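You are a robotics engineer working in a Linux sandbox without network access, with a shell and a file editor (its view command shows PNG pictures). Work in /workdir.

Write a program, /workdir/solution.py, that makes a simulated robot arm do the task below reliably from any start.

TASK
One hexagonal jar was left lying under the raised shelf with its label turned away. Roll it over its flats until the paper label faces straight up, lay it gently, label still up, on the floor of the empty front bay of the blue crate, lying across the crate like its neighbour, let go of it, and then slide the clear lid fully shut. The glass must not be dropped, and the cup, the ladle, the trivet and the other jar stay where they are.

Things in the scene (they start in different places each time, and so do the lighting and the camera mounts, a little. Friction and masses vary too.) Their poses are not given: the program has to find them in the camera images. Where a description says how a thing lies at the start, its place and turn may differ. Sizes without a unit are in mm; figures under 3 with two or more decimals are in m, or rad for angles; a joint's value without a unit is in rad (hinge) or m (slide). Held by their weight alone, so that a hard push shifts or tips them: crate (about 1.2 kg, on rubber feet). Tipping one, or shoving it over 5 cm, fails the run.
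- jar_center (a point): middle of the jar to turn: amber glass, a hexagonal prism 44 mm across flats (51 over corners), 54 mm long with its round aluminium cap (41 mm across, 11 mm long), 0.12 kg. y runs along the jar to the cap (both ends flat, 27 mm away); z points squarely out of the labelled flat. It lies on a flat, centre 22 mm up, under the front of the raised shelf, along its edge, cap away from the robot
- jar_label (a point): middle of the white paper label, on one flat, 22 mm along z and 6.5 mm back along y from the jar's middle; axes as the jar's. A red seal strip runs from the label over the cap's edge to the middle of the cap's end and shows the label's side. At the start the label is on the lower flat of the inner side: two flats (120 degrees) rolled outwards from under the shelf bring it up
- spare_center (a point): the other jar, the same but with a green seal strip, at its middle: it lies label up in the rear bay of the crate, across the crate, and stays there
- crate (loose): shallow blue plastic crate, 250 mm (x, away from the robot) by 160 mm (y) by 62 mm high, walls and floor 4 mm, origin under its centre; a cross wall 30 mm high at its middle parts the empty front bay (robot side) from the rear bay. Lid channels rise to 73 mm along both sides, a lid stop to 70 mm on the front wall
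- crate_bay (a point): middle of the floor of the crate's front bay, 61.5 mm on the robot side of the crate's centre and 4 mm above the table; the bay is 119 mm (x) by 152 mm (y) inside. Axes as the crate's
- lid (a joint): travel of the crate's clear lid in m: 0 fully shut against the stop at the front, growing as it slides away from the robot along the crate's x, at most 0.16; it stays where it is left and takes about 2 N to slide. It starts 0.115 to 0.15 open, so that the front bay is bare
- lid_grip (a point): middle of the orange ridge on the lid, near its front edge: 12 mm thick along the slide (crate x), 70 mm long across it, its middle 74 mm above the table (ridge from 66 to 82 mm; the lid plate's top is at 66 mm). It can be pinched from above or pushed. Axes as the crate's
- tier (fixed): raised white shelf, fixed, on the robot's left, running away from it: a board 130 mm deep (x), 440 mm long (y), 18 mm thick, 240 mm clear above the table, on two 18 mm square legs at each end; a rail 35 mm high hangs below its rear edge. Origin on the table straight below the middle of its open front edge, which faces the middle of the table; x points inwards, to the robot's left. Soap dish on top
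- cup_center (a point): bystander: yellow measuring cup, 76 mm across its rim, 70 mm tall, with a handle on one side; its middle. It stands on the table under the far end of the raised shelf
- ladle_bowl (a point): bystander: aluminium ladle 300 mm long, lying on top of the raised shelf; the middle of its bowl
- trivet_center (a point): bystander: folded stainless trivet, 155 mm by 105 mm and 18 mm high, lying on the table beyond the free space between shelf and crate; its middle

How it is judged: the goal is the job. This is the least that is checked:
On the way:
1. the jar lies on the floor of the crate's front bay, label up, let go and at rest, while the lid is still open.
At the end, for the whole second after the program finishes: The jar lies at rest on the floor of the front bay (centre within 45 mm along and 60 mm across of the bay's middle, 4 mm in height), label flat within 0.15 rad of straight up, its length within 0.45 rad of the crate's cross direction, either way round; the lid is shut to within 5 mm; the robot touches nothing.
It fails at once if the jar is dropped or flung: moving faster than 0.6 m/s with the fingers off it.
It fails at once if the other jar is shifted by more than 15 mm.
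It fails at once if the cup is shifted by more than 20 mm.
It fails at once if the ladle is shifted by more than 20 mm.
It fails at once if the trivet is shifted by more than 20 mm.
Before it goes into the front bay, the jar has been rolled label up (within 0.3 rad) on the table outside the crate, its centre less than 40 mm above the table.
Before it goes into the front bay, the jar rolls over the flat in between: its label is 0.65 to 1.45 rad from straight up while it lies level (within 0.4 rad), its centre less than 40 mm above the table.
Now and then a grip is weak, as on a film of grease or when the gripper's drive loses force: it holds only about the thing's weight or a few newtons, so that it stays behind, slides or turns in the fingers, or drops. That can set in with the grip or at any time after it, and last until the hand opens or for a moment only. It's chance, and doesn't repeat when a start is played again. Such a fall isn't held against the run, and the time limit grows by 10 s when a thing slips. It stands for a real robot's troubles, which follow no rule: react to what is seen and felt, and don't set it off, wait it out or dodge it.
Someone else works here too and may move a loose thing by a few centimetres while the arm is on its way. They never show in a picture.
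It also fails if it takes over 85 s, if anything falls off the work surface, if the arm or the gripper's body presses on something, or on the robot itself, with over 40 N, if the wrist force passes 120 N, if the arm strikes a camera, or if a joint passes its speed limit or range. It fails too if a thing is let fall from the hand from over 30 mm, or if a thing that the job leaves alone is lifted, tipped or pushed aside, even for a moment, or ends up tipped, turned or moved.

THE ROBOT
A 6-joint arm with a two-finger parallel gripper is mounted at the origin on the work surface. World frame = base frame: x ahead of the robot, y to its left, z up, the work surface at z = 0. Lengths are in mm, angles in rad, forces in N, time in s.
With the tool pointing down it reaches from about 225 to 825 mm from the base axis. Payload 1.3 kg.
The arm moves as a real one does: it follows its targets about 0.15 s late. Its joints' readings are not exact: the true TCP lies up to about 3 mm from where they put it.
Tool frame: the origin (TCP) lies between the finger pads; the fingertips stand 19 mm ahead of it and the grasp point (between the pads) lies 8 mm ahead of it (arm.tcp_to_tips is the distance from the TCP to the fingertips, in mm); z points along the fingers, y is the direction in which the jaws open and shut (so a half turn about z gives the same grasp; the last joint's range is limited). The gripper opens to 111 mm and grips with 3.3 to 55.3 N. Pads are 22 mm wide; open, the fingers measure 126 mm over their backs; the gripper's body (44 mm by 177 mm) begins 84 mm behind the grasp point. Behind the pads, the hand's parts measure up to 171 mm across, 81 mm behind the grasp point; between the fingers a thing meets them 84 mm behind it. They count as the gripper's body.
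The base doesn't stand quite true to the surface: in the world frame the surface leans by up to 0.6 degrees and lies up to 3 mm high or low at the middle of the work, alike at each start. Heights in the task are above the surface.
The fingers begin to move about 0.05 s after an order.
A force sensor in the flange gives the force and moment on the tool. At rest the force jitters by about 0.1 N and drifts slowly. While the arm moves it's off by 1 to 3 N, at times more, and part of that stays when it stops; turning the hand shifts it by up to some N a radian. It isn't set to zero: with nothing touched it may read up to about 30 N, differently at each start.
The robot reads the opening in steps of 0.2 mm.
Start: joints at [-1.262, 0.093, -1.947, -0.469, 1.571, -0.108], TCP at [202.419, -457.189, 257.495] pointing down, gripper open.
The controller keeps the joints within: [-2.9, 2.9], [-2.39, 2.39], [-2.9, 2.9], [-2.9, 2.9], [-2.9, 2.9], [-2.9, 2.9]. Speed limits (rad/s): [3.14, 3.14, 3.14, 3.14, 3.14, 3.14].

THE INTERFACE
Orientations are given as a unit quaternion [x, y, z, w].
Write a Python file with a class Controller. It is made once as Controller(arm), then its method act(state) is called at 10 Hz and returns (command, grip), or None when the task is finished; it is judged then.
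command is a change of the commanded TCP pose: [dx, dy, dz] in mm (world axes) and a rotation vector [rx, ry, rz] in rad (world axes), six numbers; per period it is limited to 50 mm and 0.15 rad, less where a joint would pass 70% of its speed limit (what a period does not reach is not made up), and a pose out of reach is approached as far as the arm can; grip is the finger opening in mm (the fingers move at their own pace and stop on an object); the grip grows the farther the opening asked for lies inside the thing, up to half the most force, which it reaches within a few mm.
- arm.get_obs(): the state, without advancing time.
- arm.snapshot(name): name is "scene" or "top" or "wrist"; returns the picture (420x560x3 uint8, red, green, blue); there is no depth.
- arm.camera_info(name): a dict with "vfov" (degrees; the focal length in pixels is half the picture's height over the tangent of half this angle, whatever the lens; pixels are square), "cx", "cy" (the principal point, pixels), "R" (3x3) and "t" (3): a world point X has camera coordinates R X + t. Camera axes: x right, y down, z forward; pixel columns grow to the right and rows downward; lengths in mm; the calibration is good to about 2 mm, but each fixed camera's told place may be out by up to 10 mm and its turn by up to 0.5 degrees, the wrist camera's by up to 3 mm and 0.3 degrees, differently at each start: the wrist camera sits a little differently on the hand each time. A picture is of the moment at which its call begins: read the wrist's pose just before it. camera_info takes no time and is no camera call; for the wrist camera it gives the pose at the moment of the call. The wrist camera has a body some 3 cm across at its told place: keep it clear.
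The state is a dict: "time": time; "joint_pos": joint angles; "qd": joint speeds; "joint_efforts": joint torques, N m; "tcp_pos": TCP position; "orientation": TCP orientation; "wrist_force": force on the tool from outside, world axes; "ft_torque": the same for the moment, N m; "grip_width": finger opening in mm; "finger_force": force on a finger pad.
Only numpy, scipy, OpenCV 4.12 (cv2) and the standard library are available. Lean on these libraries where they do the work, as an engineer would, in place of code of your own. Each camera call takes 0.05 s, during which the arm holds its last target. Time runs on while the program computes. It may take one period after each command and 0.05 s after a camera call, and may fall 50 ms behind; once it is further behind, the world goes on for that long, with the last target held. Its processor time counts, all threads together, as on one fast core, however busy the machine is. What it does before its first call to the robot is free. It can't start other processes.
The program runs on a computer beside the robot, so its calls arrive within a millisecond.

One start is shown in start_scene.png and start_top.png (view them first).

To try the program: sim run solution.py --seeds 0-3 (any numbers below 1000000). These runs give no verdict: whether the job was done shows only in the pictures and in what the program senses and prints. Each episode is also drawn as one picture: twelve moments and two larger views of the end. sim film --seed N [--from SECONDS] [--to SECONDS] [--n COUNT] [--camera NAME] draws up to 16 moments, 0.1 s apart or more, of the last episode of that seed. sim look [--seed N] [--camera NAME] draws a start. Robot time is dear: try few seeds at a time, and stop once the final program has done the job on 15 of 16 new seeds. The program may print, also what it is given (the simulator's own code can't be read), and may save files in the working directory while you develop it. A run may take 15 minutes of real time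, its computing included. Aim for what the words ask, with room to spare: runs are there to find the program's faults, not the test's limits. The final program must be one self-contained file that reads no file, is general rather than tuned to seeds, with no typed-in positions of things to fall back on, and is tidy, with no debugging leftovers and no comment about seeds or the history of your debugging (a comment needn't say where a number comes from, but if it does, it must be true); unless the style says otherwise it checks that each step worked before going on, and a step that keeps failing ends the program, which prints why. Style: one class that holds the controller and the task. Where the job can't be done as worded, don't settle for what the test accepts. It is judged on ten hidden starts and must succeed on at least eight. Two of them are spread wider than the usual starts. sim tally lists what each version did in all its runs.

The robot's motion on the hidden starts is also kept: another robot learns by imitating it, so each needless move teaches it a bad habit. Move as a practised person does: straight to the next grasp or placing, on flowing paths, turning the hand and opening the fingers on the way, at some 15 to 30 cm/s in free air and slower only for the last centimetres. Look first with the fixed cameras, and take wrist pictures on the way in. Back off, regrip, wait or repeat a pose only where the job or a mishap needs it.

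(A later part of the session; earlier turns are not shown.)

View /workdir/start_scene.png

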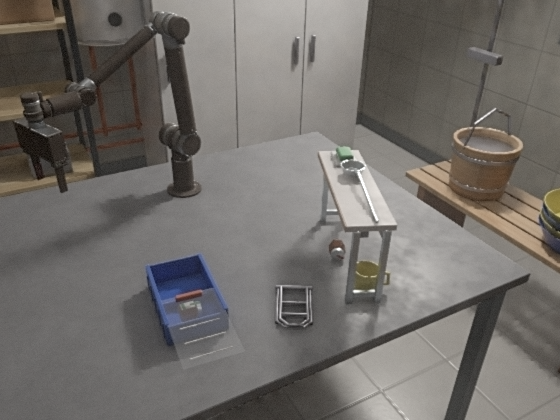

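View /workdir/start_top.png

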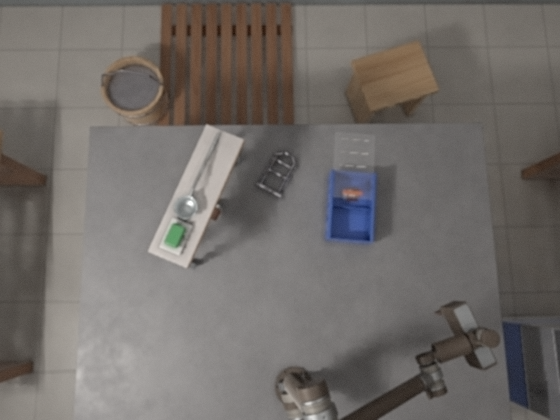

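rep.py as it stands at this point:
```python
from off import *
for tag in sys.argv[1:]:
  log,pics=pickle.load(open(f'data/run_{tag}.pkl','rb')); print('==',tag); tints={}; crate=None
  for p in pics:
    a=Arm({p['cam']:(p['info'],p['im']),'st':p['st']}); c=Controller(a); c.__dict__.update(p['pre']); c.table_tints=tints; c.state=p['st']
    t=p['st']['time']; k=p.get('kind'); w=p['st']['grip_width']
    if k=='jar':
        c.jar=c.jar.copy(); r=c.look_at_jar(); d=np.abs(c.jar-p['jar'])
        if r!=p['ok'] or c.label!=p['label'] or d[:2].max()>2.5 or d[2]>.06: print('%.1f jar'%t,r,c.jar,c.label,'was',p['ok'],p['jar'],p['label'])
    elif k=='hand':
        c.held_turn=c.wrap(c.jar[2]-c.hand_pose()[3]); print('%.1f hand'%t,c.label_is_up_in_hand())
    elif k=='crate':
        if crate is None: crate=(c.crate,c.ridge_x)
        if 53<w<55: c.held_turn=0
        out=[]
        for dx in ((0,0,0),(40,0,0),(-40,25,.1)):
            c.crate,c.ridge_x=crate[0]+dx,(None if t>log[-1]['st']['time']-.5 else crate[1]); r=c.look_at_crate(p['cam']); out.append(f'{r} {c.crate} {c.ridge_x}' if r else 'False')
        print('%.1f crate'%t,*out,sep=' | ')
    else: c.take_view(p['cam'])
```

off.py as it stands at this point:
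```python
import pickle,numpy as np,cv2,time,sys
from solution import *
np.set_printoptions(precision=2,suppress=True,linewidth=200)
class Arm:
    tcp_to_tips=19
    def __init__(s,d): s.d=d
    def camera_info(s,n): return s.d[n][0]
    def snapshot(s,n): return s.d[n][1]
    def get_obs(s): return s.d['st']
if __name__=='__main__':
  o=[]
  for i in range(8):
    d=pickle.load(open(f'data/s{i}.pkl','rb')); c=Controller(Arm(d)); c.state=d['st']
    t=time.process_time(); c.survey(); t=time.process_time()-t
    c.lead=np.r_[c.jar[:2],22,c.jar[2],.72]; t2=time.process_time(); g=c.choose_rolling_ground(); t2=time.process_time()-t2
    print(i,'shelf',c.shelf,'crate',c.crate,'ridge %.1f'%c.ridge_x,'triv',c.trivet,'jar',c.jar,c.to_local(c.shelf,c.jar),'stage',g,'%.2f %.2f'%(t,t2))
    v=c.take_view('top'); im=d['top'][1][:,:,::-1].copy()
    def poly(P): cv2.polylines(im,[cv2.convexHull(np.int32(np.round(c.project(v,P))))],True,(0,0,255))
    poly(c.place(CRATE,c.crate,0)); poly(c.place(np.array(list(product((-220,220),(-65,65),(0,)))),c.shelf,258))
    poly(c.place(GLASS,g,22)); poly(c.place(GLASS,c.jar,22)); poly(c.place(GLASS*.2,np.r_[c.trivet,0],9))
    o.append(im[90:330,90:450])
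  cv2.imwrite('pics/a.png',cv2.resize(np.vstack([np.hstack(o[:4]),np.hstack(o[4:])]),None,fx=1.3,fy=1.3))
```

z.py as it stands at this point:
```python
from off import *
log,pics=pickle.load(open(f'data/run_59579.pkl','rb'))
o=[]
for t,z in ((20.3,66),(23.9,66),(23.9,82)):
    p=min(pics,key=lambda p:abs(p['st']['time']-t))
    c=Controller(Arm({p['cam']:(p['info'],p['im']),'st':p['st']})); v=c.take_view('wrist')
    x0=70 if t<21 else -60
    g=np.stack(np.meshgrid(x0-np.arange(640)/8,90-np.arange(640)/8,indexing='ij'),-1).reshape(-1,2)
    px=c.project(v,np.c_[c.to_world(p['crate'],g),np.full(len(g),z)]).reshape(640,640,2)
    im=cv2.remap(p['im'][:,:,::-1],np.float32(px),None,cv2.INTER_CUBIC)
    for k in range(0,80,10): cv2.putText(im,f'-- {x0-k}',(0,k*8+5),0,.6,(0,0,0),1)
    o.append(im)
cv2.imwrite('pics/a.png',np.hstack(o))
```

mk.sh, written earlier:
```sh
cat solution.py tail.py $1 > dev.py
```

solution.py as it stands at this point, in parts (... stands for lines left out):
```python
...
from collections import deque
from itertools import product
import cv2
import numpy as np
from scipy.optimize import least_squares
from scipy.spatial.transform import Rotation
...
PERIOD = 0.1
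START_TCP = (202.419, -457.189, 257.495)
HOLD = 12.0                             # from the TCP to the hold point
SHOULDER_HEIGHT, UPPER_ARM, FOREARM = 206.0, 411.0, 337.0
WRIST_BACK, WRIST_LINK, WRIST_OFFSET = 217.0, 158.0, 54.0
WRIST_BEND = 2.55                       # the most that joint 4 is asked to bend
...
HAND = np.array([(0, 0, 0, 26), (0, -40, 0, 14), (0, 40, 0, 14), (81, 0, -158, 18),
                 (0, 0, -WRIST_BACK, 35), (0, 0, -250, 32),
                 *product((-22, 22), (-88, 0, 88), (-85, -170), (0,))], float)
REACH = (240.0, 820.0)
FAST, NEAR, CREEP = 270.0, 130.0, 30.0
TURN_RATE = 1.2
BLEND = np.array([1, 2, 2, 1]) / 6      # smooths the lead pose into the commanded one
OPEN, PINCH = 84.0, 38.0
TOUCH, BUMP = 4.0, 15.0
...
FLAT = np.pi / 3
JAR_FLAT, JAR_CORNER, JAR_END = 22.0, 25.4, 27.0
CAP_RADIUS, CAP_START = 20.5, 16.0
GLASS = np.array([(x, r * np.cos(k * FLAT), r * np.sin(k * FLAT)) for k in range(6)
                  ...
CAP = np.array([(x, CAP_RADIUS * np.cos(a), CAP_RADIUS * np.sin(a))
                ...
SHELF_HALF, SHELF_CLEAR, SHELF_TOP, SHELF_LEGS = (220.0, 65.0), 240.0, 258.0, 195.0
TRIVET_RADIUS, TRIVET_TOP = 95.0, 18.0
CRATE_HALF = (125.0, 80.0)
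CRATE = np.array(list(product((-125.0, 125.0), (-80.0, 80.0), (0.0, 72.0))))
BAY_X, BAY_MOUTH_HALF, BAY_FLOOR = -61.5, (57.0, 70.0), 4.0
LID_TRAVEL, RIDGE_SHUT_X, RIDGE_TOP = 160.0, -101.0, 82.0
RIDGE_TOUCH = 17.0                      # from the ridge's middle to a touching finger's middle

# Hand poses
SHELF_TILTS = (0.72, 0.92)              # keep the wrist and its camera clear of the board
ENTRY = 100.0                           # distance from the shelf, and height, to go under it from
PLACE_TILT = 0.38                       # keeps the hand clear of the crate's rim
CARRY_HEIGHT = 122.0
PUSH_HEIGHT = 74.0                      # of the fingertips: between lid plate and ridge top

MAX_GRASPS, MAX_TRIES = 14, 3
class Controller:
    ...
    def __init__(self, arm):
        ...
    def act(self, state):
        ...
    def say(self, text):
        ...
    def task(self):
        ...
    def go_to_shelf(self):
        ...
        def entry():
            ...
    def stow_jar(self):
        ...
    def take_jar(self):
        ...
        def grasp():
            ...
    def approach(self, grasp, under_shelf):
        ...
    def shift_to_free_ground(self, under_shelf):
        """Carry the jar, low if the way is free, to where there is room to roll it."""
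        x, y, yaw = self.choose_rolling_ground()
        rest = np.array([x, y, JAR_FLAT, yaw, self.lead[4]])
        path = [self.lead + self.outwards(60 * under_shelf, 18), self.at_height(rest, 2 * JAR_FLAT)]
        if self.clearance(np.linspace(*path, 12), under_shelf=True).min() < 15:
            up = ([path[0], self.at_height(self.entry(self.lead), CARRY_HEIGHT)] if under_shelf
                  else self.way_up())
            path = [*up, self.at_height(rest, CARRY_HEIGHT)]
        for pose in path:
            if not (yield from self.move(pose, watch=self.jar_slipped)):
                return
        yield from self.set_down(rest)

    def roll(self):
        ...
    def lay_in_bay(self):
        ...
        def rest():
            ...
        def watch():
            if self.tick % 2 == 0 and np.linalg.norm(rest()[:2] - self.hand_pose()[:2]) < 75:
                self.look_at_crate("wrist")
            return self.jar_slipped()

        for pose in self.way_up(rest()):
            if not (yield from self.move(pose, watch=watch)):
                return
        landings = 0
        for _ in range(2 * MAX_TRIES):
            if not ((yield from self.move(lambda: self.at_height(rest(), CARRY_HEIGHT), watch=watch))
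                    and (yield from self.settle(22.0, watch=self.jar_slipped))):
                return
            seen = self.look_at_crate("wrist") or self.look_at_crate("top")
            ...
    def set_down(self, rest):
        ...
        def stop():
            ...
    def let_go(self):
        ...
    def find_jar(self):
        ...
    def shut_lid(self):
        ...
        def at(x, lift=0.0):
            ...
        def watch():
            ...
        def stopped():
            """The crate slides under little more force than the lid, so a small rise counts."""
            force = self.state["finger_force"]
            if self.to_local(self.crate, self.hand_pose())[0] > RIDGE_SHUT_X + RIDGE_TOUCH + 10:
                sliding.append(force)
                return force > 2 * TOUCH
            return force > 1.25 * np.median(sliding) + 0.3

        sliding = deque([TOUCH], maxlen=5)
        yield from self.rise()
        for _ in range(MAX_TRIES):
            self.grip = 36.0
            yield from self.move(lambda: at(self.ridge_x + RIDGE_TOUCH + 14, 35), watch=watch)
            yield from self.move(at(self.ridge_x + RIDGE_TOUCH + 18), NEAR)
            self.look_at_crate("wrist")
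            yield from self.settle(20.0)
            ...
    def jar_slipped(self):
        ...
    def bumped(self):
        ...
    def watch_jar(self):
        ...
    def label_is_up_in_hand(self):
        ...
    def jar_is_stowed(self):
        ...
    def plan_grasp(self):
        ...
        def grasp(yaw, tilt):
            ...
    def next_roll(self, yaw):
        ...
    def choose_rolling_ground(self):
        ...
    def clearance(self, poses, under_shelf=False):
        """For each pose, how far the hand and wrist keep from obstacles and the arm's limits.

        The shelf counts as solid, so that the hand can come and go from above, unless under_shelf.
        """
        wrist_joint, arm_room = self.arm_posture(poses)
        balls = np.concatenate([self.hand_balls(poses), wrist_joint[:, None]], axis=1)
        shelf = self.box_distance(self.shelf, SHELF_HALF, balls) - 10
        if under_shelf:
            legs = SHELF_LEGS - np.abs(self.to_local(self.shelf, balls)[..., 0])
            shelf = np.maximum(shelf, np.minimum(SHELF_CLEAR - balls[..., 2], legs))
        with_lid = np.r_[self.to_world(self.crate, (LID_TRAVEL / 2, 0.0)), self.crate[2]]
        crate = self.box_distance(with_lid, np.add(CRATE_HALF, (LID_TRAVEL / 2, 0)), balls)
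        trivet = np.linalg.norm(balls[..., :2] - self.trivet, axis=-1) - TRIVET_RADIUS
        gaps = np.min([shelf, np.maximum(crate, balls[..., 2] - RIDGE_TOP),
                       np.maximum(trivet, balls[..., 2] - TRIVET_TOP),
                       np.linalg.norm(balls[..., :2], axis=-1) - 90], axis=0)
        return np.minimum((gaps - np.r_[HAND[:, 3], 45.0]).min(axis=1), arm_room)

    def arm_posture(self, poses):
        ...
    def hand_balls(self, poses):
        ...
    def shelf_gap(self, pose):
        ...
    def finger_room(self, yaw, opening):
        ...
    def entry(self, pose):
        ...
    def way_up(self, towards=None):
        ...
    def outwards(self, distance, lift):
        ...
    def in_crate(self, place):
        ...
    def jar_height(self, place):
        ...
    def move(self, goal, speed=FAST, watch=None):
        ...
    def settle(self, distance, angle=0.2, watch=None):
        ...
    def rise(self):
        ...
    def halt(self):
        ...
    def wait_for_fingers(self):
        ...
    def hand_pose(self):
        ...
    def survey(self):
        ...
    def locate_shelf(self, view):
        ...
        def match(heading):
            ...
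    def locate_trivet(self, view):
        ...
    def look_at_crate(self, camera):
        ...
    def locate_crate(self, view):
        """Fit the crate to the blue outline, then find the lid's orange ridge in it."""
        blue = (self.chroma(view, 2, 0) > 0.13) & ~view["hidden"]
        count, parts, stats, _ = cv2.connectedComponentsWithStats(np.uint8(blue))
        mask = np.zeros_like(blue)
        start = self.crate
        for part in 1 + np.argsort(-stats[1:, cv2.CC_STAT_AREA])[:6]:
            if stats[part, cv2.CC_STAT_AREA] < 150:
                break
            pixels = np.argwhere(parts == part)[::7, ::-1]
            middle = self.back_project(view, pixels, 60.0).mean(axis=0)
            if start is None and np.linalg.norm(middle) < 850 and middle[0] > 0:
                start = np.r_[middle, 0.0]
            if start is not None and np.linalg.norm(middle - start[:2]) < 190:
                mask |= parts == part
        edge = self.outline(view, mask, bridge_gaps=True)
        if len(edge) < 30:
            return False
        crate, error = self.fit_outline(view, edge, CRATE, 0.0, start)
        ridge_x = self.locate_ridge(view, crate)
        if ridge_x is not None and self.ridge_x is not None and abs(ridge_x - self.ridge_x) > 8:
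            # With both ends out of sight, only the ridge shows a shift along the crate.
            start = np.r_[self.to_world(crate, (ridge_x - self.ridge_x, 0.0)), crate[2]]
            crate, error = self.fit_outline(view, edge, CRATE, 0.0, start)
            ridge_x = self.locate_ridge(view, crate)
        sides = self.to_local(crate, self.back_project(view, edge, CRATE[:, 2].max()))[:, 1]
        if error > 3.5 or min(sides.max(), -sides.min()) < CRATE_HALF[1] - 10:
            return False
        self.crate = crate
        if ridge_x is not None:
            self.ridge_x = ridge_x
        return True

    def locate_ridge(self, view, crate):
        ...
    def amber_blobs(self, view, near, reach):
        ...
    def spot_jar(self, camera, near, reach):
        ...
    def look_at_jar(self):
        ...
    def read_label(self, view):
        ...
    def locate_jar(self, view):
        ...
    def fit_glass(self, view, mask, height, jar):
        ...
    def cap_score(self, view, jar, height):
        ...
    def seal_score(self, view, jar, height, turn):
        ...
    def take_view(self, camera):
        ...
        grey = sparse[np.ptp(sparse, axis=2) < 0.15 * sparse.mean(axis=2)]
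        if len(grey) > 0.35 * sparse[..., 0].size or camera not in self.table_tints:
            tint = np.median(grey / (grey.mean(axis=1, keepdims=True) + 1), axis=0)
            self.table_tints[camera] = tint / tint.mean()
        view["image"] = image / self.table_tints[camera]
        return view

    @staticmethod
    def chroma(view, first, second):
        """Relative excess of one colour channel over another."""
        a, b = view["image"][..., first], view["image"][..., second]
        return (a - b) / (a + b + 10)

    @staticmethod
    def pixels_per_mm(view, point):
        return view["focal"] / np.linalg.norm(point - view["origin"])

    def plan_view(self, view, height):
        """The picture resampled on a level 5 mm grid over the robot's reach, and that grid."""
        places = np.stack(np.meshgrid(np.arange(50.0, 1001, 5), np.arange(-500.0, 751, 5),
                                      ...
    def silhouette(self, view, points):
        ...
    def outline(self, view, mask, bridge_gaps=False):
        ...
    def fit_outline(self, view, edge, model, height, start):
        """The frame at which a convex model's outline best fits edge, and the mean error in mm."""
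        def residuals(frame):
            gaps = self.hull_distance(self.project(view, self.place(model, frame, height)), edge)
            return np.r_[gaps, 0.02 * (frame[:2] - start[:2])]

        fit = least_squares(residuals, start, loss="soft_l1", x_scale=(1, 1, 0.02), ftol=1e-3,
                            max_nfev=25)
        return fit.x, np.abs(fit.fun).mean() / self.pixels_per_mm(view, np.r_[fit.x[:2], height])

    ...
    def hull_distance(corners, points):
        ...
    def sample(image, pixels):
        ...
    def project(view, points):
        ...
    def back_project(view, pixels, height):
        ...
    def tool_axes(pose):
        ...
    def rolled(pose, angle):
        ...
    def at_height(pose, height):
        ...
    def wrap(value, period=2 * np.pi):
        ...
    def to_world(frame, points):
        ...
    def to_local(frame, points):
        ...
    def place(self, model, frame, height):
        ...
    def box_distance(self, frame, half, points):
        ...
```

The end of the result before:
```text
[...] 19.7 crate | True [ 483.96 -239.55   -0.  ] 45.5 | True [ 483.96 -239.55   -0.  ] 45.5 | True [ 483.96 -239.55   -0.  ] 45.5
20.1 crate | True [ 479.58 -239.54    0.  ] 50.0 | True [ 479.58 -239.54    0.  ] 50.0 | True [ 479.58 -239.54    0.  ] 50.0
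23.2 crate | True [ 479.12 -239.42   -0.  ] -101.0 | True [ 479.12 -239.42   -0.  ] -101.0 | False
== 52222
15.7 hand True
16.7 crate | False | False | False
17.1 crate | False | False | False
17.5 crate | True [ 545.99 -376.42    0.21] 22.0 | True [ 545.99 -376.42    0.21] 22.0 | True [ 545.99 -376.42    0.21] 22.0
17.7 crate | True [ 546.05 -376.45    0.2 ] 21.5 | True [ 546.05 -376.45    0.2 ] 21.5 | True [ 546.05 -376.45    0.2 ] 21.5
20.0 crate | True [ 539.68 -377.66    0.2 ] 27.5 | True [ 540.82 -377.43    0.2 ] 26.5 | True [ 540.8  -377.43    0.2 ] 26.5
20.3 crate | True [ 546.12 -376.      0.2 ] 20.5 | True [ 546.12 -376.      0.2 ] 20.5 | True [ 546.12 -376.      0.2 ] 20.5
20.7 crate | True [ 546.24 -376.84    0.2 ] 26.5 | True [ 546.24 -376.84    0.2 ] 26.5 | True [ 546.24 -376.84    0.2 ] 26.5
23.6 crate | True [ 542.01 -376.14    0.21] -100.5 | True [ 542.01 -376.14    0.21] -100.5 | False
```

```bash
cd /workdir; python3 - <<'E'
s=open('solution.py').read()
def rep(a,b):
    global s
    assert a in s,a
    s=s.replace(a,b)
rep(" and abs(ridge_x - self.ridge_x) > 8:",":")
rep("np.r_[gaps, 0.02 * (frame[:2] - start[:2])]","np.r_[gaps, np.tile(frame[:2] - start[:2], 3)]")
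rep('''            self.look_at_crate("wrist")
            yield from self.settle(20.0)''','''            yield from self.settle(20.0)''')
open('solution.py','w').write(s)
E
python3 rep.py o50686 o71915 86114 52222 | grep -v "False | False | False"
cat > z.py <<'E'
from off import *
rng=np.random.default_rng(0); rows=[]
for i in range(300):
    c=Controller(None)
    c.shelf=np.array([rng.uniform(420,690),rng.uniform(180,410),rng.uniform(-.5,.35)]); c.crate=np.array([rng.uniform(440,600),rng.uniform(-390,-160),rng.uniform(-.28,.28)])
    c.trivet=np.array([rng.uniform(680,820),rng.uniform(-20,80)])
    if i==0: c.shelf=np.array([485,195,-.36]); c.crate=np.array([495,-183,.17]); c.trivet=np.array([765,-20.])
    c.jar=np.r_[c.to_world(c.shelf,(rng.uniform(-100,20),rng.uniform(-55,5))),c.shelf[2]+rng.uniform(-.15,.15)]
    gap=c.box_distance(c.shelf,SHELF_HALF,c.to_world(c.crate,[(x,80) for x in(-125,0,125)])).min()
    if gap<120: continue
    try: st,yaw,tilt,_=c.plan_grasp()
    except RuntimeError as e: print(i,e,c.shelf,c.jar); continue
    c.lead=np.r_[c.jar[:2],22,yaw,tilt]; r0=c.clearance(c.lead[None],True)[0]; j0=c.jar
    g=c.choose_rolling_ground(); rest=np.r_[g[:2],22,g[2],tilt]
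    low=c.clearance(np.linspace(c.lead+c.outwards(60,18),c.at_height(rest,44),12),True).min()
    c.jar=g.copy(); c.label=-2; s2=c.plan_grasp()[0]; r1=c.clearance(rest[None])[0]
    c.jar[:2]=c.rolled(rest,FLAT)[:2]; c.label=-1; s3=c.plan_grasp()[0]
    bay=np.r_[c.to_world(c.crate,(BAY_X,0)),26,c.crate[2]-np.pi/2,PLACE_TILT]; rb=c.arm_posture(bay[None])[1][0]
    rows.append((gap,r0,r1,rb,low))
    if i==0 or (st,s2,s3)!=('draw out','roll','roll') or r0<10 or r1<20 or rb<10: print(i,'gap %.0f'%gap,st,tilt,s2,s3,'rooms %.0f %.0f low %.0f bay %.0f'%(r0,r1,low,rb),'jar',j0,c.to_local(c.shelf,j0).round(),'stage',g,'crate',c.crate)
rows=np.array(rows); print(len(rows),rows.min(0),(rows[:,4]<15).mean())
E
python3 z.py
```

```text
== o50686
14.9 hand True
16.6 crate | True [ 532.78 -293.84   -0.09] 36.5 | True [ 532.78 -293.84   -0.09] 36.5 | True [ 532.78 -293.83   -0.09] 36.5
27.6 jar False [ 321.64 -208.47   -0.24] None was True [ 324.85 -197.46   -0.21] None
41.6 hand True
42.9 crate | True [ 532.48 -295.11   -0.09] 37.0 | True [ 532.48 -295.11   -0.09] 37.0 | True [ 532.47 -295.11   -0.09] 37.5
43.3 crate | True [ 533.44 -293.78   -0.09] 35.5 | True [ 533.58 -293.79   -0.09] 35.5 | True [ 533.64 -293.79   -0.09] 35.5
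45.4 crate | True [ 533.94 -293.58   -0.08] 35.5 | True [ 534.08 -293.59   -0.08] 35.5 | True [ 531.63 -293.39   -0.08] 38.0
45.8 crate | True [ 534.43 -293.66   -0.08] 35.5 | True [ 534.15 -293.64   -0.08] 36.0 | True [ 534.51 -293.67   -0.08] 35.5
46.2 crate | True [ 531.47 -292.93   -0.09] 35.5 | True [ 531.47 -292.93   -0.09] 35.5 | True [ 531.43 -292.86   -0.09] 35.5
49.4 crate | True [ 530.31 -293.55   -0.08] -102.5 | True [ 530.31 -293.55   -0.08] -102.5 | True [ 530.19 -293.51   -0.08] -102.0
== o71915
12.5 jar True [394.41 -16.95  -0.46] -1 was True [393.66 -18.56  -0.47] None
17.4 crate | True [ 468.98 -259.29    0.21] 51.0 | True [ 468.99 -259.29    0.21] 51.0 | True [ 468.71 -259.25    0.21] 51.0
18.0 crate | True [ 465.95 -261.17    0.2 ] 50.5 | True [ 465.84 -261.19    0.2 ] 50.5 | False
19.6 jar True [ 411.79 -275.21   -1.39] 0 was False [ 412.13 -273.68   -1.37] 0
20.9 crate | True [ 469.01 -258.18    0.2 ] 47.5 | True [ 469.01 -258.18    0.2 ] 47.5 | True [ 469.01 -258.18    0.2 ] 47.5
21.3 crate | True [ 469.65 -257.87    0.2 ] 46.5 | True [ 469.65 -257.87    0.2 ] 46.5 | True [ 469.67 -257.83   -2.95] -46.5
21.6 crate | True [ 462.1  -259.89    0.2 ] 51.0 | True [ 462.1  -259.89    0.2 ] 51.0 | True [ 462.05 -259.86    0.2 ] 51.0
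24.5 crate | True [ 466.16 -259.95    0.2 ] -101.5 | True [ 466.16 -259.95    0.2 ] -101.5 | True [ 466.04 -259.97    0.2 ] -101.5
== 86114
15.3 hand True
17.1 crate | True [ 483.18 -241.25   -0.01] 45.0 | True [ 483.18 -241.25   -0.01] 45.0 | False
19.4 crate | True [ 478.86 -240.03   -0.  ] 50.0 | True [ 478.86 -240.03   -0.  ] 50.0 | True [ 474.87 -240.02   -0.  ] 54.0
19.7 crate | True [ 483.94 -239.54   -0.  ] 45.5 | True [ 483.94 -239.54   -0.  ] 45.5 | True [ 483.98 -239.55   -3.15] -45.5
20.1 crate | True [ 479.56 -239.55    0.  ] 50.0 | True [ 479.59 -239.55    0.  ] 50.0 | True [ 479.56 -239.51    0.  ] 50.0
23.2 crate | True [ 479.06 -239.43   -0.  ] -101.0 | True [ 479.18 -239.43   -0.  ] -101.5 | True [ 479.06 -239.41   -3.14] None
== 52222
15.7 hand True
17.5 crate | True [ 545.96 -376.43    0.21] 22.0 | True [ 545.96 -376.43    0.21] 22.0 | False
17.7 crate | True [ 546.   -376.47    0.2 ] 21.5 | True [ 546.   -376.47    0.2 ] 21.5 | True [ 546.1  -376.43   -2.94] -21.5
20.0 crate | True [ 540.69 -377.46    0.2 ] 26.5 | True [ 540.89 -377.42    0.2 ] 26.5 | False
20.3 crate | True [ 546.11 -376.02    0.2 ] 20.5 | True [ 546.11 -376.02    0.2 ] 20.5 | True [ 546.13 -375.98   -2.94] -20.5
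20.7 crate | True [ 546.22 -376.78    0.2 ] 26.5 | True [ 546.25 -376.8     0.2 ] 26.5 | True [ 546.22 -376.78    0.2 ] 26.5
23.6 crate | True [ 541.95 -376.08    0.2 ] -100.5 | True [ 542.07 -376.08    0.2 ] -101.0 | False
0 gap 153 draw out 0.72 roll roll rooms 28 42 low -65 bay 110 jar [452.85 208.28  -0.27] [-35.   1.] stage [ 474.2  -399.41   -1.4 ] crate [ 495.   -183.      0.17]
1 there is no room to take hold of the jar [420.74 377.2   -0.47] [352.63 352.1   -0.58]
63 gap 423 draw out 0.92 roll roll rooms 7 49 low 43 bay 146 jar [552.09 343.98  -0.3 ] [-98. -12.] stage [537.3   53.91  -0.6 ] crate [ 560.95 -289.85    0.27]
77 gap 341 draw out 0.72 roll roll rooms 5 53 low 13 bay 114 jar [529.27 255.78   0.16] [-100.  -17.] stage [360.    0.    0.1] crate [ 440.61 -236.83    0.15]
83 gap 410 draw out 0.92 roll roll rooms 9 45 low 41 bay 134 jar [399.54 254.39   0.01] [-100.  -26.] stage [439.45  21.99  -0.65] crate [ 496.76 -285.01    0.06]
85 gap 239 draw out 0.72 roll roll rooms -4 33 low -6 bay 133 jar [338.13 235.42  -0.29] [-87.  -4.] stage [336.18 -50.81  -0.45] crate [ 548.89 -227.57    0.1 ]
100 gap 307 draw out 0.72 roll roll rooms 4 53 low -12 bay 73 jar [352.53 296.46  -0.32] [-82. -52.] stage [378.1   37.94  -0.2 ] crate [ 462.66 -205.78   -0.14]
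107 gap 456 draw out 0.72 roll roll rooms 4 68 low 12 bay 131 jar [361.83 233.32  -0.  ] [-100.   -2.] stage [437.8  -43.93   0.  ] crate [ 559.71 -378.42   -0.13]
114 gap 210 draw out 0.92 roll roll rooms 8 141 low -6 bay 125 jar [474.89 163.57   0.35] [-41.  -8.] stage [ 183.7 -286.1   -0.9] crate [ 491.37 -196.14    0.26]
115 gap 490 draw out 0.92 roll roll rooms 9 50 low 15 bay 145 jar [545.54 281.46   0.09] [-99. -18.] stage [500.    0.   -0.3] crate [ 498.11 -345.98    0.11]
120 there is no room to take hold of the jar [434.07 231.22  -0.43] [348.57 275.19  -0.51]
124 gap 568 draw out 0.72 roll roll rooms 8 97 low 16 bay 147 jar [590.24 351.71   0.19] [-96.  -6.] stage [537.3   53.91  -0.2 ] crate [ 516.35 -381.87    0.14]
132 gap 209 draw out 0.92 roll roll rooms 8 107 low -6 bay 103 jar [418.29 145.91   0.49] [-98. -14.] stage [ 224.39 -255.44   -0.75] crate [ 507.82 -233.95   -0.12]
165 there is no room to take hold of the jar [424.82 267.86  -0.23] [334.57 263.21  -0.38]
178 gap 420 draw out 0.72 roll roll rooms 4 56 low 42 bay 131 jar [371.23 178.53  -0.07] [-99. -34.] stage [431.23 -87.41  -0.1 ] crate [ 545.7  -366.55   -0.13]
200 gap 395 draw out 0.92 roll roll rooms 10 52 low 36 bay 137 jar [406.89 262.95   0.31] [-96.   1.] stage [460.    0.   -0.7] crate [ 510.71 -304.2     0.03]
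212 gap 453 draw out 0.72 roll roll rooms 9 78 low -12 bay 126 jar [371.16 376.79  -0.5 ] [-53. -48.] stage [450.83  91.39  -0.5 ] crate [ 580.53 -269.18   -0.1 ]
226 gap 535 draw out 0.72 roll roll rooms 9 53 low 13 bay 124 jar [572.8  383.54   0.01] [-97.  -3.] stage [537.3  -53.91   0.  ] crate [ 585.03 -322.69   -0.23]
228 gap 167 draw out 0.72 roll roll rooms 0 108 low -49 bay 105 jar [335.12 191.23  -0.3 ] [-92. -40.] stage [ 154.22 -303.01   -1.  ] crate [ 467.89 -217.36    0.09]
229 gap 313 draw out 0.72 roll roll rooms 10 45 low 33 bay 121 jar [482.84 289.64   0.25] [-94. -23.] stage [553.71  83.69  -0.95] crate [ 588.3  -176.83   -0.05]
234 gap 420 draw out 0.92 roll roll rooms 9 52 low 35 bay 137 jar [566.52 244.06   0.17] [-61.   4.] stage [517.4  -51.91  -0.8 ] crate [ 511.43 -370.18   -0.04]
295 gap 512 draw out 0.72 roll roll rooms 2 68 low 10 bay 129 jar [392.85 417.91  -0.24] [-97.   3.] stage [439.45  21.99  -0.25] crate [ 528.35 -274.13   -0.04]
297 [153.03  -4.07  21.83  38.97 -65.82] 0.26936026936026936
```

```bash
cd /workdir; python3 - <<'E'
s=open('solution.py').read()
def rep(a,b):
    global s
    assert a in s,a
    s=s.replace(a,b)
def swap(a,b,new):
    global s
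    i=s.index(a); j=s.index(b,i); s=s[:i]+new+s[j:]
swap("        def residuals(frame):","    @staticmethod\n    def hull_distance",'''        def residuals(change):
            corners = self.project(view, self.place(model, start + change, height))
            return np.r_[self.hull_distance(corners, edge), change[:2]]

        fit = least_squares(residuals, np.zeros(3), loss="soft_l1", x_scale=(8, 8, 0.08),
                            ftol=1e-4, max_nfev=30)
        frame = start + fit.x
        return frame, np.abs(fit.fun).mean() / self.pixels_per_mm(view, np.r_[frame[:2], height])

''')
rep("SHELF_TILTS = (0.72, 0.92)              #","SHELF_TILTS = (0.72, 0.9, 1.05)         #")
rep("np.r_[HAND[:, 3], 45.0]","np.r_[HAND[:, 3], 38.0]")
rep("np.linalg.norm(balls[..., :2], axis=-1) - 90]","np.linalg.norm(balls[..., :2], axis=-1) - 95]")
swap("        path = [self.lead + self.outwards(60 * under_shelf","        for pose in path:",'''        for out in (60, 130) if under_shelf else (0,):
            path = [self.lead + self.outwards(out, 18), self.at_height(rest, 2 * JAR_FLAT)]
            if self.clearance(np.linspace(*path, 12), under_shelf=True).min() > 15:
                break
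        else:
            up = [self.lead + self.outwards(60, 18), self.entry(self.lead) + (0, 0, 20, 0, 0)]
            path = [*(up if under_shelf else self.way_up()), self.at_height(rest, CARRY_HEIGHT)]
''')
open('solution.py','w').write(s)
E
python3 z.py | tail -22 | grep -E "no room|^29"; python3 rep.py o50686 o71915 86114 52222 | grep -v "False | False | False"; sh mk.sh; sim run dev.py --seeds 8-10 | tee out.txt | grep -v drawn; python3 audit.py $(grep tag out.txt | awk '{print $2}')
```

```text
1 there is no room to take hold of the jar [420.74 377.2   -0.47] [352.63 352.1   -0.58]
120 there is no room to take hold of the jar [434.07 231.22  -0.43] [348.57 275.19  -0.51]
165 there is no room to take hold of the jar [424.82 267.86  -0.23] [334.57 263.21  -0.38]
295 gap 512 draw out 0.72 roll roll rooms 2 68 low 10 bay 129 jar [392.85 417.91  -0.24] [-97.   3.] stage [439.45  21.99  -0.25] crate [ 528.35 -274.13   -0.04]
297 [153.03  -4.07  21.83  38.97 -65.82] 0.265993265993266
== o50686
14.9 hand True
16.6 crate | True [ 532.77 -293.83   -0.09] 36.5 | True [ 532.77 -293.83   -0.09] 36.5 | True [ 532.77 -293.83   -0.09] 36.5
27.6 jar False [ 321.64 -208.47   -0.24] None was True [ 324.85 -197.46   -0.21] None
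41.6 hand True
42.9 crate | True [ 532.44 -295.11   -0.1 ] 37.5 | True [ 532.44 -295.11   -0.1 ] 37.5 | True [ 532.44 -295.11   -0.1 ] 37.5
43.3 crate | True [ 533.44 -293.78   -0.09] 35.5 | True [ 533.81 -293.81   -0.09] 35.5 | True [ 533.65 -293.79   -0.09] 35.5
45.4 crate | True [ 533.94 -293.58   -0.08] 35.5 | True [ 534.08 -293.59   -0.08] 35.5 | True [ 531.63 -293.39   -0.08] 38.0
45.8 crate | True [ 534.44 -293.66   -0.08] 35.5 | True [ 534.16 -293.64   -0.08] 36.0 | True [ 534.15 -293.64   -0.08] 36.0
46.2 crate | True [ 531.46 -292.91   -0.09] 35.5 | True [ 531.46 -292.91   -0.09] 35.5 | True [ 531.44 -292.88   -0.09] 35.5
49.4 crate | True [ 530.27 -293.54   -0.08] -102.5 | True [ 530.27 -293.54   -0.08] -102.5 | True [ 530.23 -293.52   -0.08] -102.0
== o71915
12.5 jar True [394.42 -16.95  -0.46] -1 was True [393.66 -18.56  -0.47] None
17.4 crate | True [ 468.9  -259.31    0.21] 51.0 | True [ 468.91 -259.31    0.21] 51.0 | True [ 468.81 -259.3     0.21] 51.0
18.0 crate | True [ 465.95 -261.17    0.2 ] 50.5 | True [ 465.35 -261.29    0.2 ] 51.5 | True [ 459.79 -262.4     0.2 ] 57.0
19.6 jar True [ 411.8  -275.22   -1.39] 0 was False [ 412.13 -273.68   -1.37] 0
20.9 crate | True [ 469.07 -258.16    0.2 ] 47.5 | True [ 469.07 -258.16    0.2 ] 47.5 | True [ 469.07 -258.16    0.2 ] 47.5
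21.3 crate | True [ 469.66 -257.86    0.2 ] 46.5 | True [ 469.66 -257.86    0.2 ] 46.5 | True [ 469.66 -257.86    0.2 ] 46.5
21.6 crate | True [ 462.09 -259.93    0.2 ] 51.0 | True [ 462.09 -259.93    0.2 ] 51.0 | True [ 462.07 -259.92    0.2 ] 51.0
24.5 crate | True [ 466.11 -259.97    0.2 ] -101.5 | True [ 466.11 -259.97    0.2 ] -101.5 | True [ 466.07 -259.98    0.2 ] -101.5
== 86114
15.3 hand True
17.1 crate | True [ 483.2  -241.26   -0.01] 45.0 | True [ 483.2  -241.26   -0.01] 45.0 | True [ 483.2  -241.26   -0.01] 45.0
19.4 crate | True [ 478.86 -240.03   -0.  ] 50.0 | True [ 478.86 -240.03   -0.  ] 50.0 | True [ 476.86 -240.02   -0.  ] 52.0
19.7 crate | True [ 483.96 -239.54   -0.  ] 45.5 | True [ 483.96 -239.54   -0.  ] 45.5 | True [ 483.96 -239.54   -0.  ] 45.5
20.1 crate | True [ 479.57 -239.54    0.  ] 50.0 | True [ 479.58 -239.54    0.  ] 50.0 | True [ 479.57 -239.53    0.  ] 50.0
23.2 crate | True [ 479.1  -239.42   -0.  ] -101.0 | True [ 479.14 -239.42   -0.  ] -101.5 | True [ 479.1  -239.42   -0.  ] -101.0
== 52222
15.7 hand True
17.5 crate | True [ 545.98 -376.42    0.21] 22.0 | True [ 545.98 -376.42    0.21] 22.0 | True [ 545.98 -376.42    0.21] 22.0
17.7 crate | True [ 546.04 -376.46    0.2 ] 21.5 | True [ 546.04 -376.46    0.2 ] 21.5 | True [ 546.04 -376.46    0.2 ] 21.5
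20.0 crate | True [ 540.69 -377.46    0.2 ] 26.5 | True [ 540.81 -377.43    0.2 ] 26.5 | True [ 540.78 -377.44    0.2 ] 26.5
20.3 crate | True [ 546.11 -376.01    0.2 ] 20.5 | True [ 546.11 -376.01    0.2 ] 20.5 | True [ 546.11 -376.01    0.2 ] 20.5
20.7 crate | True [ 546.24 -376.82    0.2 ] 26.5 | True [ 546.24 -376.82    0.2 ] 26.5 | True [ 546.24 -376.82    0.2 ] 26.5
23.6 crate | True [ 541.99 -376.12    0.21] -100.5 | True [ 542.03 -376.12    0.21] -100.5 | True [ 541.99 -376.12    0.21] -100.5
seed 8: ran (24.02 s, 0.12 s of it while the program computed)
  peaks (forces smoothed over 0.04 s; joint_speed as a share of its limit): {'wrist_N': 9.42, 'joint_speed': 0.45}
  printed:
    tag 50686
      2.8 s  plan draw out [-0.2   0.72 84.  ] jar [419.81 259.07  -0.2 ] label -2
      7.5 s  plan roll [-0.39 -0.45 84.  ] jar [461.21 -20.94  -0.39] label -2
     11.2 s  plan roll [-0.4  -0.67 84.  ] jar [450.86 -50.51  -0.4 ] label -1
     18.2 s  The jar lies label up in the front bay.
     22.7 s  The lid is shut.
seed 9: ran (23.62 s, 0.12 s of it while the program computed)
  peaks (forces smoothed over 0.04 s; joint_speed as a share of its limit): {'wrist_N': 9.56, 'joint_speed': 0.4}
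  printed:
    tag 71915
      2.9 s  plan draw out [-0.34  0.72 84.  ] jar [557.25 213.61  -0.34] label -2
      7.2 s  plan roll [-0.36 -0.45 84.  ] jar [423.28  -0.14  -0.36] label -2
     10.9 s  plan roll [-0.37 -0.67 84.  ] jar [416.23 -31.    -0.37] label -1
     17.6 s  The jar lies label up in the front bay.
     22.3 s  The lid is shut.
seed 10: ran (25.26 s, 0.11 s of it while the program computed)
  peaks (forces smoothed over 0.04 s; joint_speed as a share of its limit): {'wrist_N': 7.57, 'joint_speed': 0.45}
  printed:
    tag 117048
      2.6 s  plan draw out [-0.26  0.72 84.  ] jar [484.3  158.17  -0.26] label -2
      8.8 s  plan roll [-1.42 -0.45 84.  ] jar [ 475.78 -399.72   -1.42] label -2
     12.8 s  plan roll [-1.46 -0.67 84.  ] jar [ 446.06 -407.11   -1.46] label -1
     19.6 s  The jar lies label up in the front bay.
     23.9 s  The lid is shut.
3 run
50686 T22.7 cam 27 hand 27 legs 85 qmax [1.26 0.92 2.65 2.18 2.29 1.76] ff 28-28 
    jar0 [-19. -19.] jarmoved 4 bay [1. 0.] top-wrist [ -2. -13.] shove [-2.5  0. ] ridge -102.0 miss []
71915 T22.3 cam 29 hand 29 legs 48 qmax [1.26 0.86 2.65 1.7  2.28 1.81] ff 28-28 
    jar0 [-75. -33.] jarmoved 2 bay [-1. -4.] top-wrist [2. 1.] shove [-1.5 -1.3] ridge -101.5 miss []
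117048 T23.9 cam 29 hand 29 legs 88 qmax [1.26 0.9  2.62 1.84 2.29 1.77] ff 28-28 
    jar0 [ 14. -35.] jarmoved 3 bay [-0.  1.] top-wrist [-9.  1.] shove [-1.7 -0. ] ridge -101.5 miss []
```

```bash
cd /workdir; sed -i 's/SHELF_TILTS = (0.72, 0.9, 1.05)  /SHELF_TILTS = (0.72, 0.9, 0.58)  /' solution.py; python3 z.py | grep -E "no room|^29[0-9] \["; cat > fault.py <<'E'
_Log=Controller
FAULTS={59579:'draw',52222:'lift',94849:'mid',45937:'rim',74462:'hover',59204:'noroll1',39542:'noroll2',65542:'desc'}
class Controller(_Log):
    fired=None
    def act(s,st):
        r=super().act(st)
        if r is None: return r
        f=FAULTS.get(s.tag); ph=s.log[-1]['ph']; p=s.hand_pose()
        if s.fired is None:
            d=s.box_distance(s.crate,CRATE_HALF,p)
            if ((f=='draw' and 'shift' in ph and p[2]>24) or (f=='lift' and 'lay' in ph and p[2]>60) or (f=='mid' and 'lay' in ph and d<110 and p[2]>90)
                or (f=='rim' and 'lay' in ph and d<45) or (f=='hover' and 'lay' in ph and d<-30) or (f=='desc' and 'lay_in_bay/set' in ph and p[2]<100)
                or (f=='noroll1' and ph.endswith('roll')) or (f=='noroll2' and ph.endswith('roll') and s.label==-1)):
                s.fired=s.tick; s.say(f'FAULT {f} at {p}')
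        if s.fired is not None:
            if f.startswith('noroll'):
                if s.tick-s.fired<17 and s.grip==PINCH: return r[0],57.
            elif s.tick-s.fired<3: return r[0],58.
        return r
E
sh mk.sh fault.py; sim run dev.py --seeds 0-7 | tee out.txt | grep -v -e drawn; python3 audit.py $(grep tag out.txt | awk '{print $2}')
```

View /workdir/pics/a.png

```text
seed 0: ran (27.92 s, 0.12 s of it while the program computed)
  peaks (forces smoothed over 0.04 s; joint_speed as a share of its limit): {'wrist_N': 8.0, 'joint_speed': 0.5}
  printed:
    tag 59579
      2.9 s  plan draw out [-0.2   0.72 84.  ] jar [537.49 279.25  -0.2 ] label -2
      5.7 s  FAULT draw at [531.48 258.23  24.53  -0.16   0.71]
      6.2 s  The jar is not in the fingers.
      7.4 s  plan draw out [-0.49  0.72 84.  ] jar [522.48 223.7   -0.49] label -2
     11.4 s  plan roll [-0.22 -0.45 84.  ] jar [441.92  45.61  -0.22] label -2
     15.1 s  plan roll [-0.24 -0.67 84.  ] jar [438.46  13.02  -0.24] label -1
     22.1 s  The jar lies label up in the front bay.
     26.6 s  The lid is shut.
seed 1: ran (28.04 s, 0.19 s of it while the program computed)
  peaks (forces smoothed over 0.04 s; joint_speed as a share of its limit): {'wrist_N': 8.06, 'joint_speed': 0.43}
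  printed:
    tag 52222
      3.3 s  plan draw out [ 0.2   0.72 84.  ] jar [556.51 343.21   0.2 ] label -2
      8.3 s  plan roll [-0.15 -0.45 84.  ] jar [511.2  -99.4   -0.15] label -2
     11.9 s  plan roll [-0.16 -0.67 84.  ] jar [ 503.51 -130.28   -0.16] label -1
     16.0 s  FAULT lift at [ 497.4  -175.3    70.62   -0.28    0.38]
     16.5 s  The jar is not in the fingers.
     17.7 s  plan shift [-2.95  0.   84.  ] jar [ 514.84 -275.      0.19] label None
     21.7 s  plan shift [-2.95  0.   84.  ] jar [ 519.46 -272.58    0.19] label None
     23.9 s  plan shift [-2.94  0.   84.  ] jar [ 519.53 -272.39    0.2 ] label None
     26.5 s  Stopping: the jar cannot be found lying on the table or in the front bay.
seed 2: ran (35.68 s, 0.17 s of it while the program computed)
  peaks (forces smoothed over 0.04 s; joint_speed as a share of its limit): {'wrist_N': 11.78, 'joint_speed': 0.54}
  printed:
    tag 94849
      3.2 s  plan draw out [-0.06  0.72 84.  ] jar [535.31 329.82  -0.06] label -2
      7.9 s  plan roll [-0.2  -0.45 84.  ] jar [500.76  53.66  -0.2 ] label -2
     11.7 s  plan roll [-0.21 -0.67 84.  ] jar [497.73  21.76  -0.21] label -1
     16.1 s  FAULT mid at [484.54 -65.57  98.5   -0.52   0.38]
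     16.6 s  The jar is not in the fingers.
     17.7 s  plan shift [-2.24  0.   84.  ] jar [ 468.4  -125.28    0.9 ] label 1
     24.1 s  plan roll [-1.11 -0.67 84.  ] jar [525.51   1.96   2.03] label 1
     30.2 s  The jar lies label up in the front bay.
     34.3 s  The lid is shut.
seed 3: ran (21.32 s, 0.17 s of it while the program computed)
  peaks (forces smoothed over 0.04 s; joint_speed as a share of its limit): {'wrist_N': 8.83, 'joint_speed': 0.41}
  printed:
    tag 45937
      3.2 s  plan draw out [-0.22  0.72 84.  ] jar [535.47 349.24  -0.22] label -2
      7.9 s  plan roll [-0.26 -0.45 84.  ] jar [522.37  28.6   -0.26] label -2
     11.7 s  plan roll [-0.28 -0.67 84.  ] jar [517.77  -4.19  -0.28] label -1
     16.5 s  FAULT rim at [ 500.93 -162.08  123.82   -1.04    0.38]
     17.0 s  The jar is not in the fingers.
     19.9 s  Stopping: the jar cannot be found lying on the table or in the front bay.
seed 4: ran (43.08 s, 0.38 s of it while the program computed)
  peaks (forces smoothed over 0.04 s; joint_speed as a share of its limit): {'wrist_N': 10.13, 'joint_speed': 0.41}
  printed:
    tag 74462
      3.2 s  plan draw out [-0.12  0.72 84.  ] jar [661.09 263.13  -0.12] label -2
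      8.0 s  plan roll [-0.36 -0.45 84.  ] jar [563.97 -21.52  -0.36] label -2
     11.7 s  plan roll [-0.37 -0.67 84.  ] jar [556.61 -50.63  -0.37] label -1
     16.8 s  FAULT hover at [ 495.51 -225.22  124.41   -1.41    0.38]
     17.4 s  The jar is not in the fingers.
     18.5 s  plan shift [-2.8  0.  68. ] jar [ 463.22 -312.71    3.49] label None
     21.5 s  plan shift [-2.83  0.   68.  ] jar [ 463.19 -312.27    3.45] label None
     23.5 s  plan shift [-2.85  0.   68.  ] jar [ 463.24 -311.85    3.44] label None
     25.5 s  plan shift [-2.84  0.   68.  ] jar [ 463.07 -312.1     3.45] label None
     27.5 s  plan shift [-2.84  0.   68.  ] jar [ 463.12 -312.05    3.45] label None
     29.5 s  plan shift [-2.83  0.   68.  ] jar [ 463.15 -312.1     3.45] label None
     31.5 s  plan shift [-2.83  0.   68.  ] jar [ 463.09 -312.12    3.45] label None
     33.5 s  plan shift [-2.84  0.   68.  ] jar [ 463.2  -311.97    3.44] label None
     35.5 s  plan shift [-2.83  0.   68.  ] jar [ 463.1  -312.11    3.45] label None
     37.6 s  plan shift [-2.83  0.   68.  ] jar [ 463.2  -312.11    3.45] label None
     39.6 s  plan shift [-2.83  0.   68.  ] jar [ 463.2  -312.11    3.45] label None
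     41.6 s  Stopping: the jar keeps ending up other than label up in the front bay.
seed 5: ran (30.6 s, 0.1 s of it while the program computed)
  peaks (forces smoothed over 0.04 s; joint_speed as a share of its limit): {'wrist_N': 14.71, 'joint_speed': 0.54}
  printed:
    tag 59204
      2.9 s  plan draw out [-0.48  0.72 84.  ] jar [541.02 263.34  -0.48] label -2
      7.5 s  plan roll [-0.24 -0.45 84.  ] jar [421.03  43.98  -0.24] label -2
      9.4 s  FAULT noroll1 at [420.85  44.79  22.13  -0.24  -0.45]
     11.2 s  plan roll [-0.17 -0.67 84.  ] jar [422.73  42.84  -0.17] label -1
     14.4 s  plan roll [-0.16 -0.45 84.  ] jar [422.9   45.4   -0.16] label -2
     17.2 s  plan roll [-0.17 -0.67 84.  ] jar [418.73  17.05  -0.17] label -1
     24.5 s  The jar lies label up in the front bay.
     29.2 s  The lid is shut.
seed 6: ran (29.35 s, 0.15 s of it while the program computed)
  peaks (forces smoothed over 0.04 s; joint_speed as a share of its limit): {'wrist_N': 11.35, 'joint_speed': 0.51}
  printed:
    tag 39542
      3.2 s  plan draw out [ 0.    0.72 84.  ] jar [490.75 351.22   0.  ] label -2
      8.0 s  plan roll [-0.18 -0.45 84.  ] jar [498.    79.5   -0.18] label -2
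     11.7 s  plan roll [-0.19 -0.67 84.  ] jar [496.49  47.27  -0.19] label -1
     13.8 s  FAULT noroll2 at [495.75  48.9   21.5   -0.19  -0.67]
     15.6 s  plan roll [-0.12 -0.67 84.  ] jar [498.62  47.32  -0.12] label -1
     23.8 s  The jar lies label up in the front bay.
     28.0 s  The lid is shut.
seed 7: ran (20.31 s, 0.16 s of it while the program computed)
  peaks (forces smoothed over 0.04 s; joint_speed as a share of its limit): {'wrist_N': 13.04, 'joint_speed': 0.5}
  printed:
    tag 65542
      2.8 s  plan draw out [ 0.17  0.72 84.  ] jar [375.15 200.09   0.17] label -2
      7.2 s  plan roll [-0.09 -0.45 84.  ] jar [396.39 -58.41  -0.09] label -2
     10.8 s  plan roll [-0.1  -0.67 84.  ] jar [390.77 -88.18  -0.1 ] label -1
     16.6 s  FAULT desc at [ 389.26 -310.02   97.28   -1.74    0.37]
     17.1 s  The jar is not in the fingers.
     18.6 s  Stopping: the jar cannot be found lying on the table or in the front bay.
8 run
59579 T26.6 cam 27 hand 27 legs 43 qmax [1.26 0.93 2.66 2.05 2.29 1.79] ff 0-28 
    jar0 [-70. -27.] jarmoved 3 bay [-3. -4.] top-wrist [-1. -4.] shove [-2.7 -0.1] ridge -102.0 miss [('c', 7.4)]
52222 T26.5 cam 32 hand 32 legs 88 qmax [1.26 0.84 2.5  1.24 2.29 2.15] ff 0-28 
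    jar0 [-18. -44.] jarmoved 2 bay [62. 96.] miss [('c', 17.7), ('j', 20.0), ('j', 20.4), ('j', 20.7), ('j', 20.8), ('c', 21.7), ('j', 21.8), ('c', 21.8), ('j', 22.5), ('j', 22.9), ('j', 22.9), ('c', 23.9), ('j', 24.6), ('j', 24.9), ('j', 25.0), ('c', 25.9), ('j', 26.0), ('c', 26.0), ('j', 26.1), ('c', 26.5), ('j', 26.6)]
94849 T34.3 cam 29 hand 29 legs 43 qmax [1.26 0.87 2.56 1.84 2.29 1.71] ff 0-28 
    jar0 [-58. -34.] jarmoved 1 bay [ 1. -3.] top-wrist [ 8. -1.] shove [-0.6 -0.2] ridge -101.5 miss []
45937 T19.9 cam 28 hand 28 legs 81 qmax [1.26 0.93 2.62 1.79 2.29 1.69] ff 0-28 
    jar0 [-20. -29.] jarmoved 2 bay [ 11. 252.] top-wrist [  1. -15.] shove [-0.  -0.1] ridge 16.5 miss [('j', 18.2), ('j', 18.4), ('c', 19.9), ('j', 19.9)]
74462 T41.6 cam 27 hand 27 legs 94 qmax [1.26 0.94 2.42 1.48 2.31 1.66] ff 0-28 
    jar0 [ -7. -27.] jarmoved 1 bay [-20. -43.] top-wrist [-10.   2.] shove [0. 0.] ridge 26.0 miss [('j', 20.2), ('j', 20.4), ('j', 22.2), ('j', 22.4), ('j', 24.2), ('j', 24.4), ('j', 26.2), ('j', 26.4), ('j', 28.2), ('j', 28.4), ('j', 30.2), ('j', 30.4), ('j', 32.2), ('j', 32.4), ('j', 34.2), ('j', 34.5), ('j', 36.3), ('j', 36.5), ('j', 38.3), ('j', 38.5), ('j', 40.3), ('j', 40.5)]
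59204 T29.2 cam 28 hand 24 legs 83 qmax [1.26 0.94 2.65 2.01 2.28 1.83] ff 28-28 
    jar0 [-15. -33.] jarmoved 1 bay [ 5. -2.] top-wrist [-9. -2.] shove [ 0.2 -0.3] ridge -101.0 miss []
39542 T28.0 cam 27 hand 27 legs 69 qmax [1.26 0.85 2.63 1.83 2.3  1.71] ff 28-28 
    jar0 [-34. -21.] jarmoved 2 bay [ 0. -4.] top-wrist [ 3. -7.] shove [-2.9  0.8] ridge -101.5 miss [('h', 15.2)]
65542 T18.6 cam 28 hand 28 legs 51 qmax [1.26 0.68 2.52 1.82 2.28 2.26] ff 0-28 
    jar0 [-66. -29.] jarmoved 3 bay [-46. 210.] top-wrist [ 2. -7.] shove [0.2 0.1] ridge 37.5 miss [('j', 18.7), ('j', 18.9)]
```

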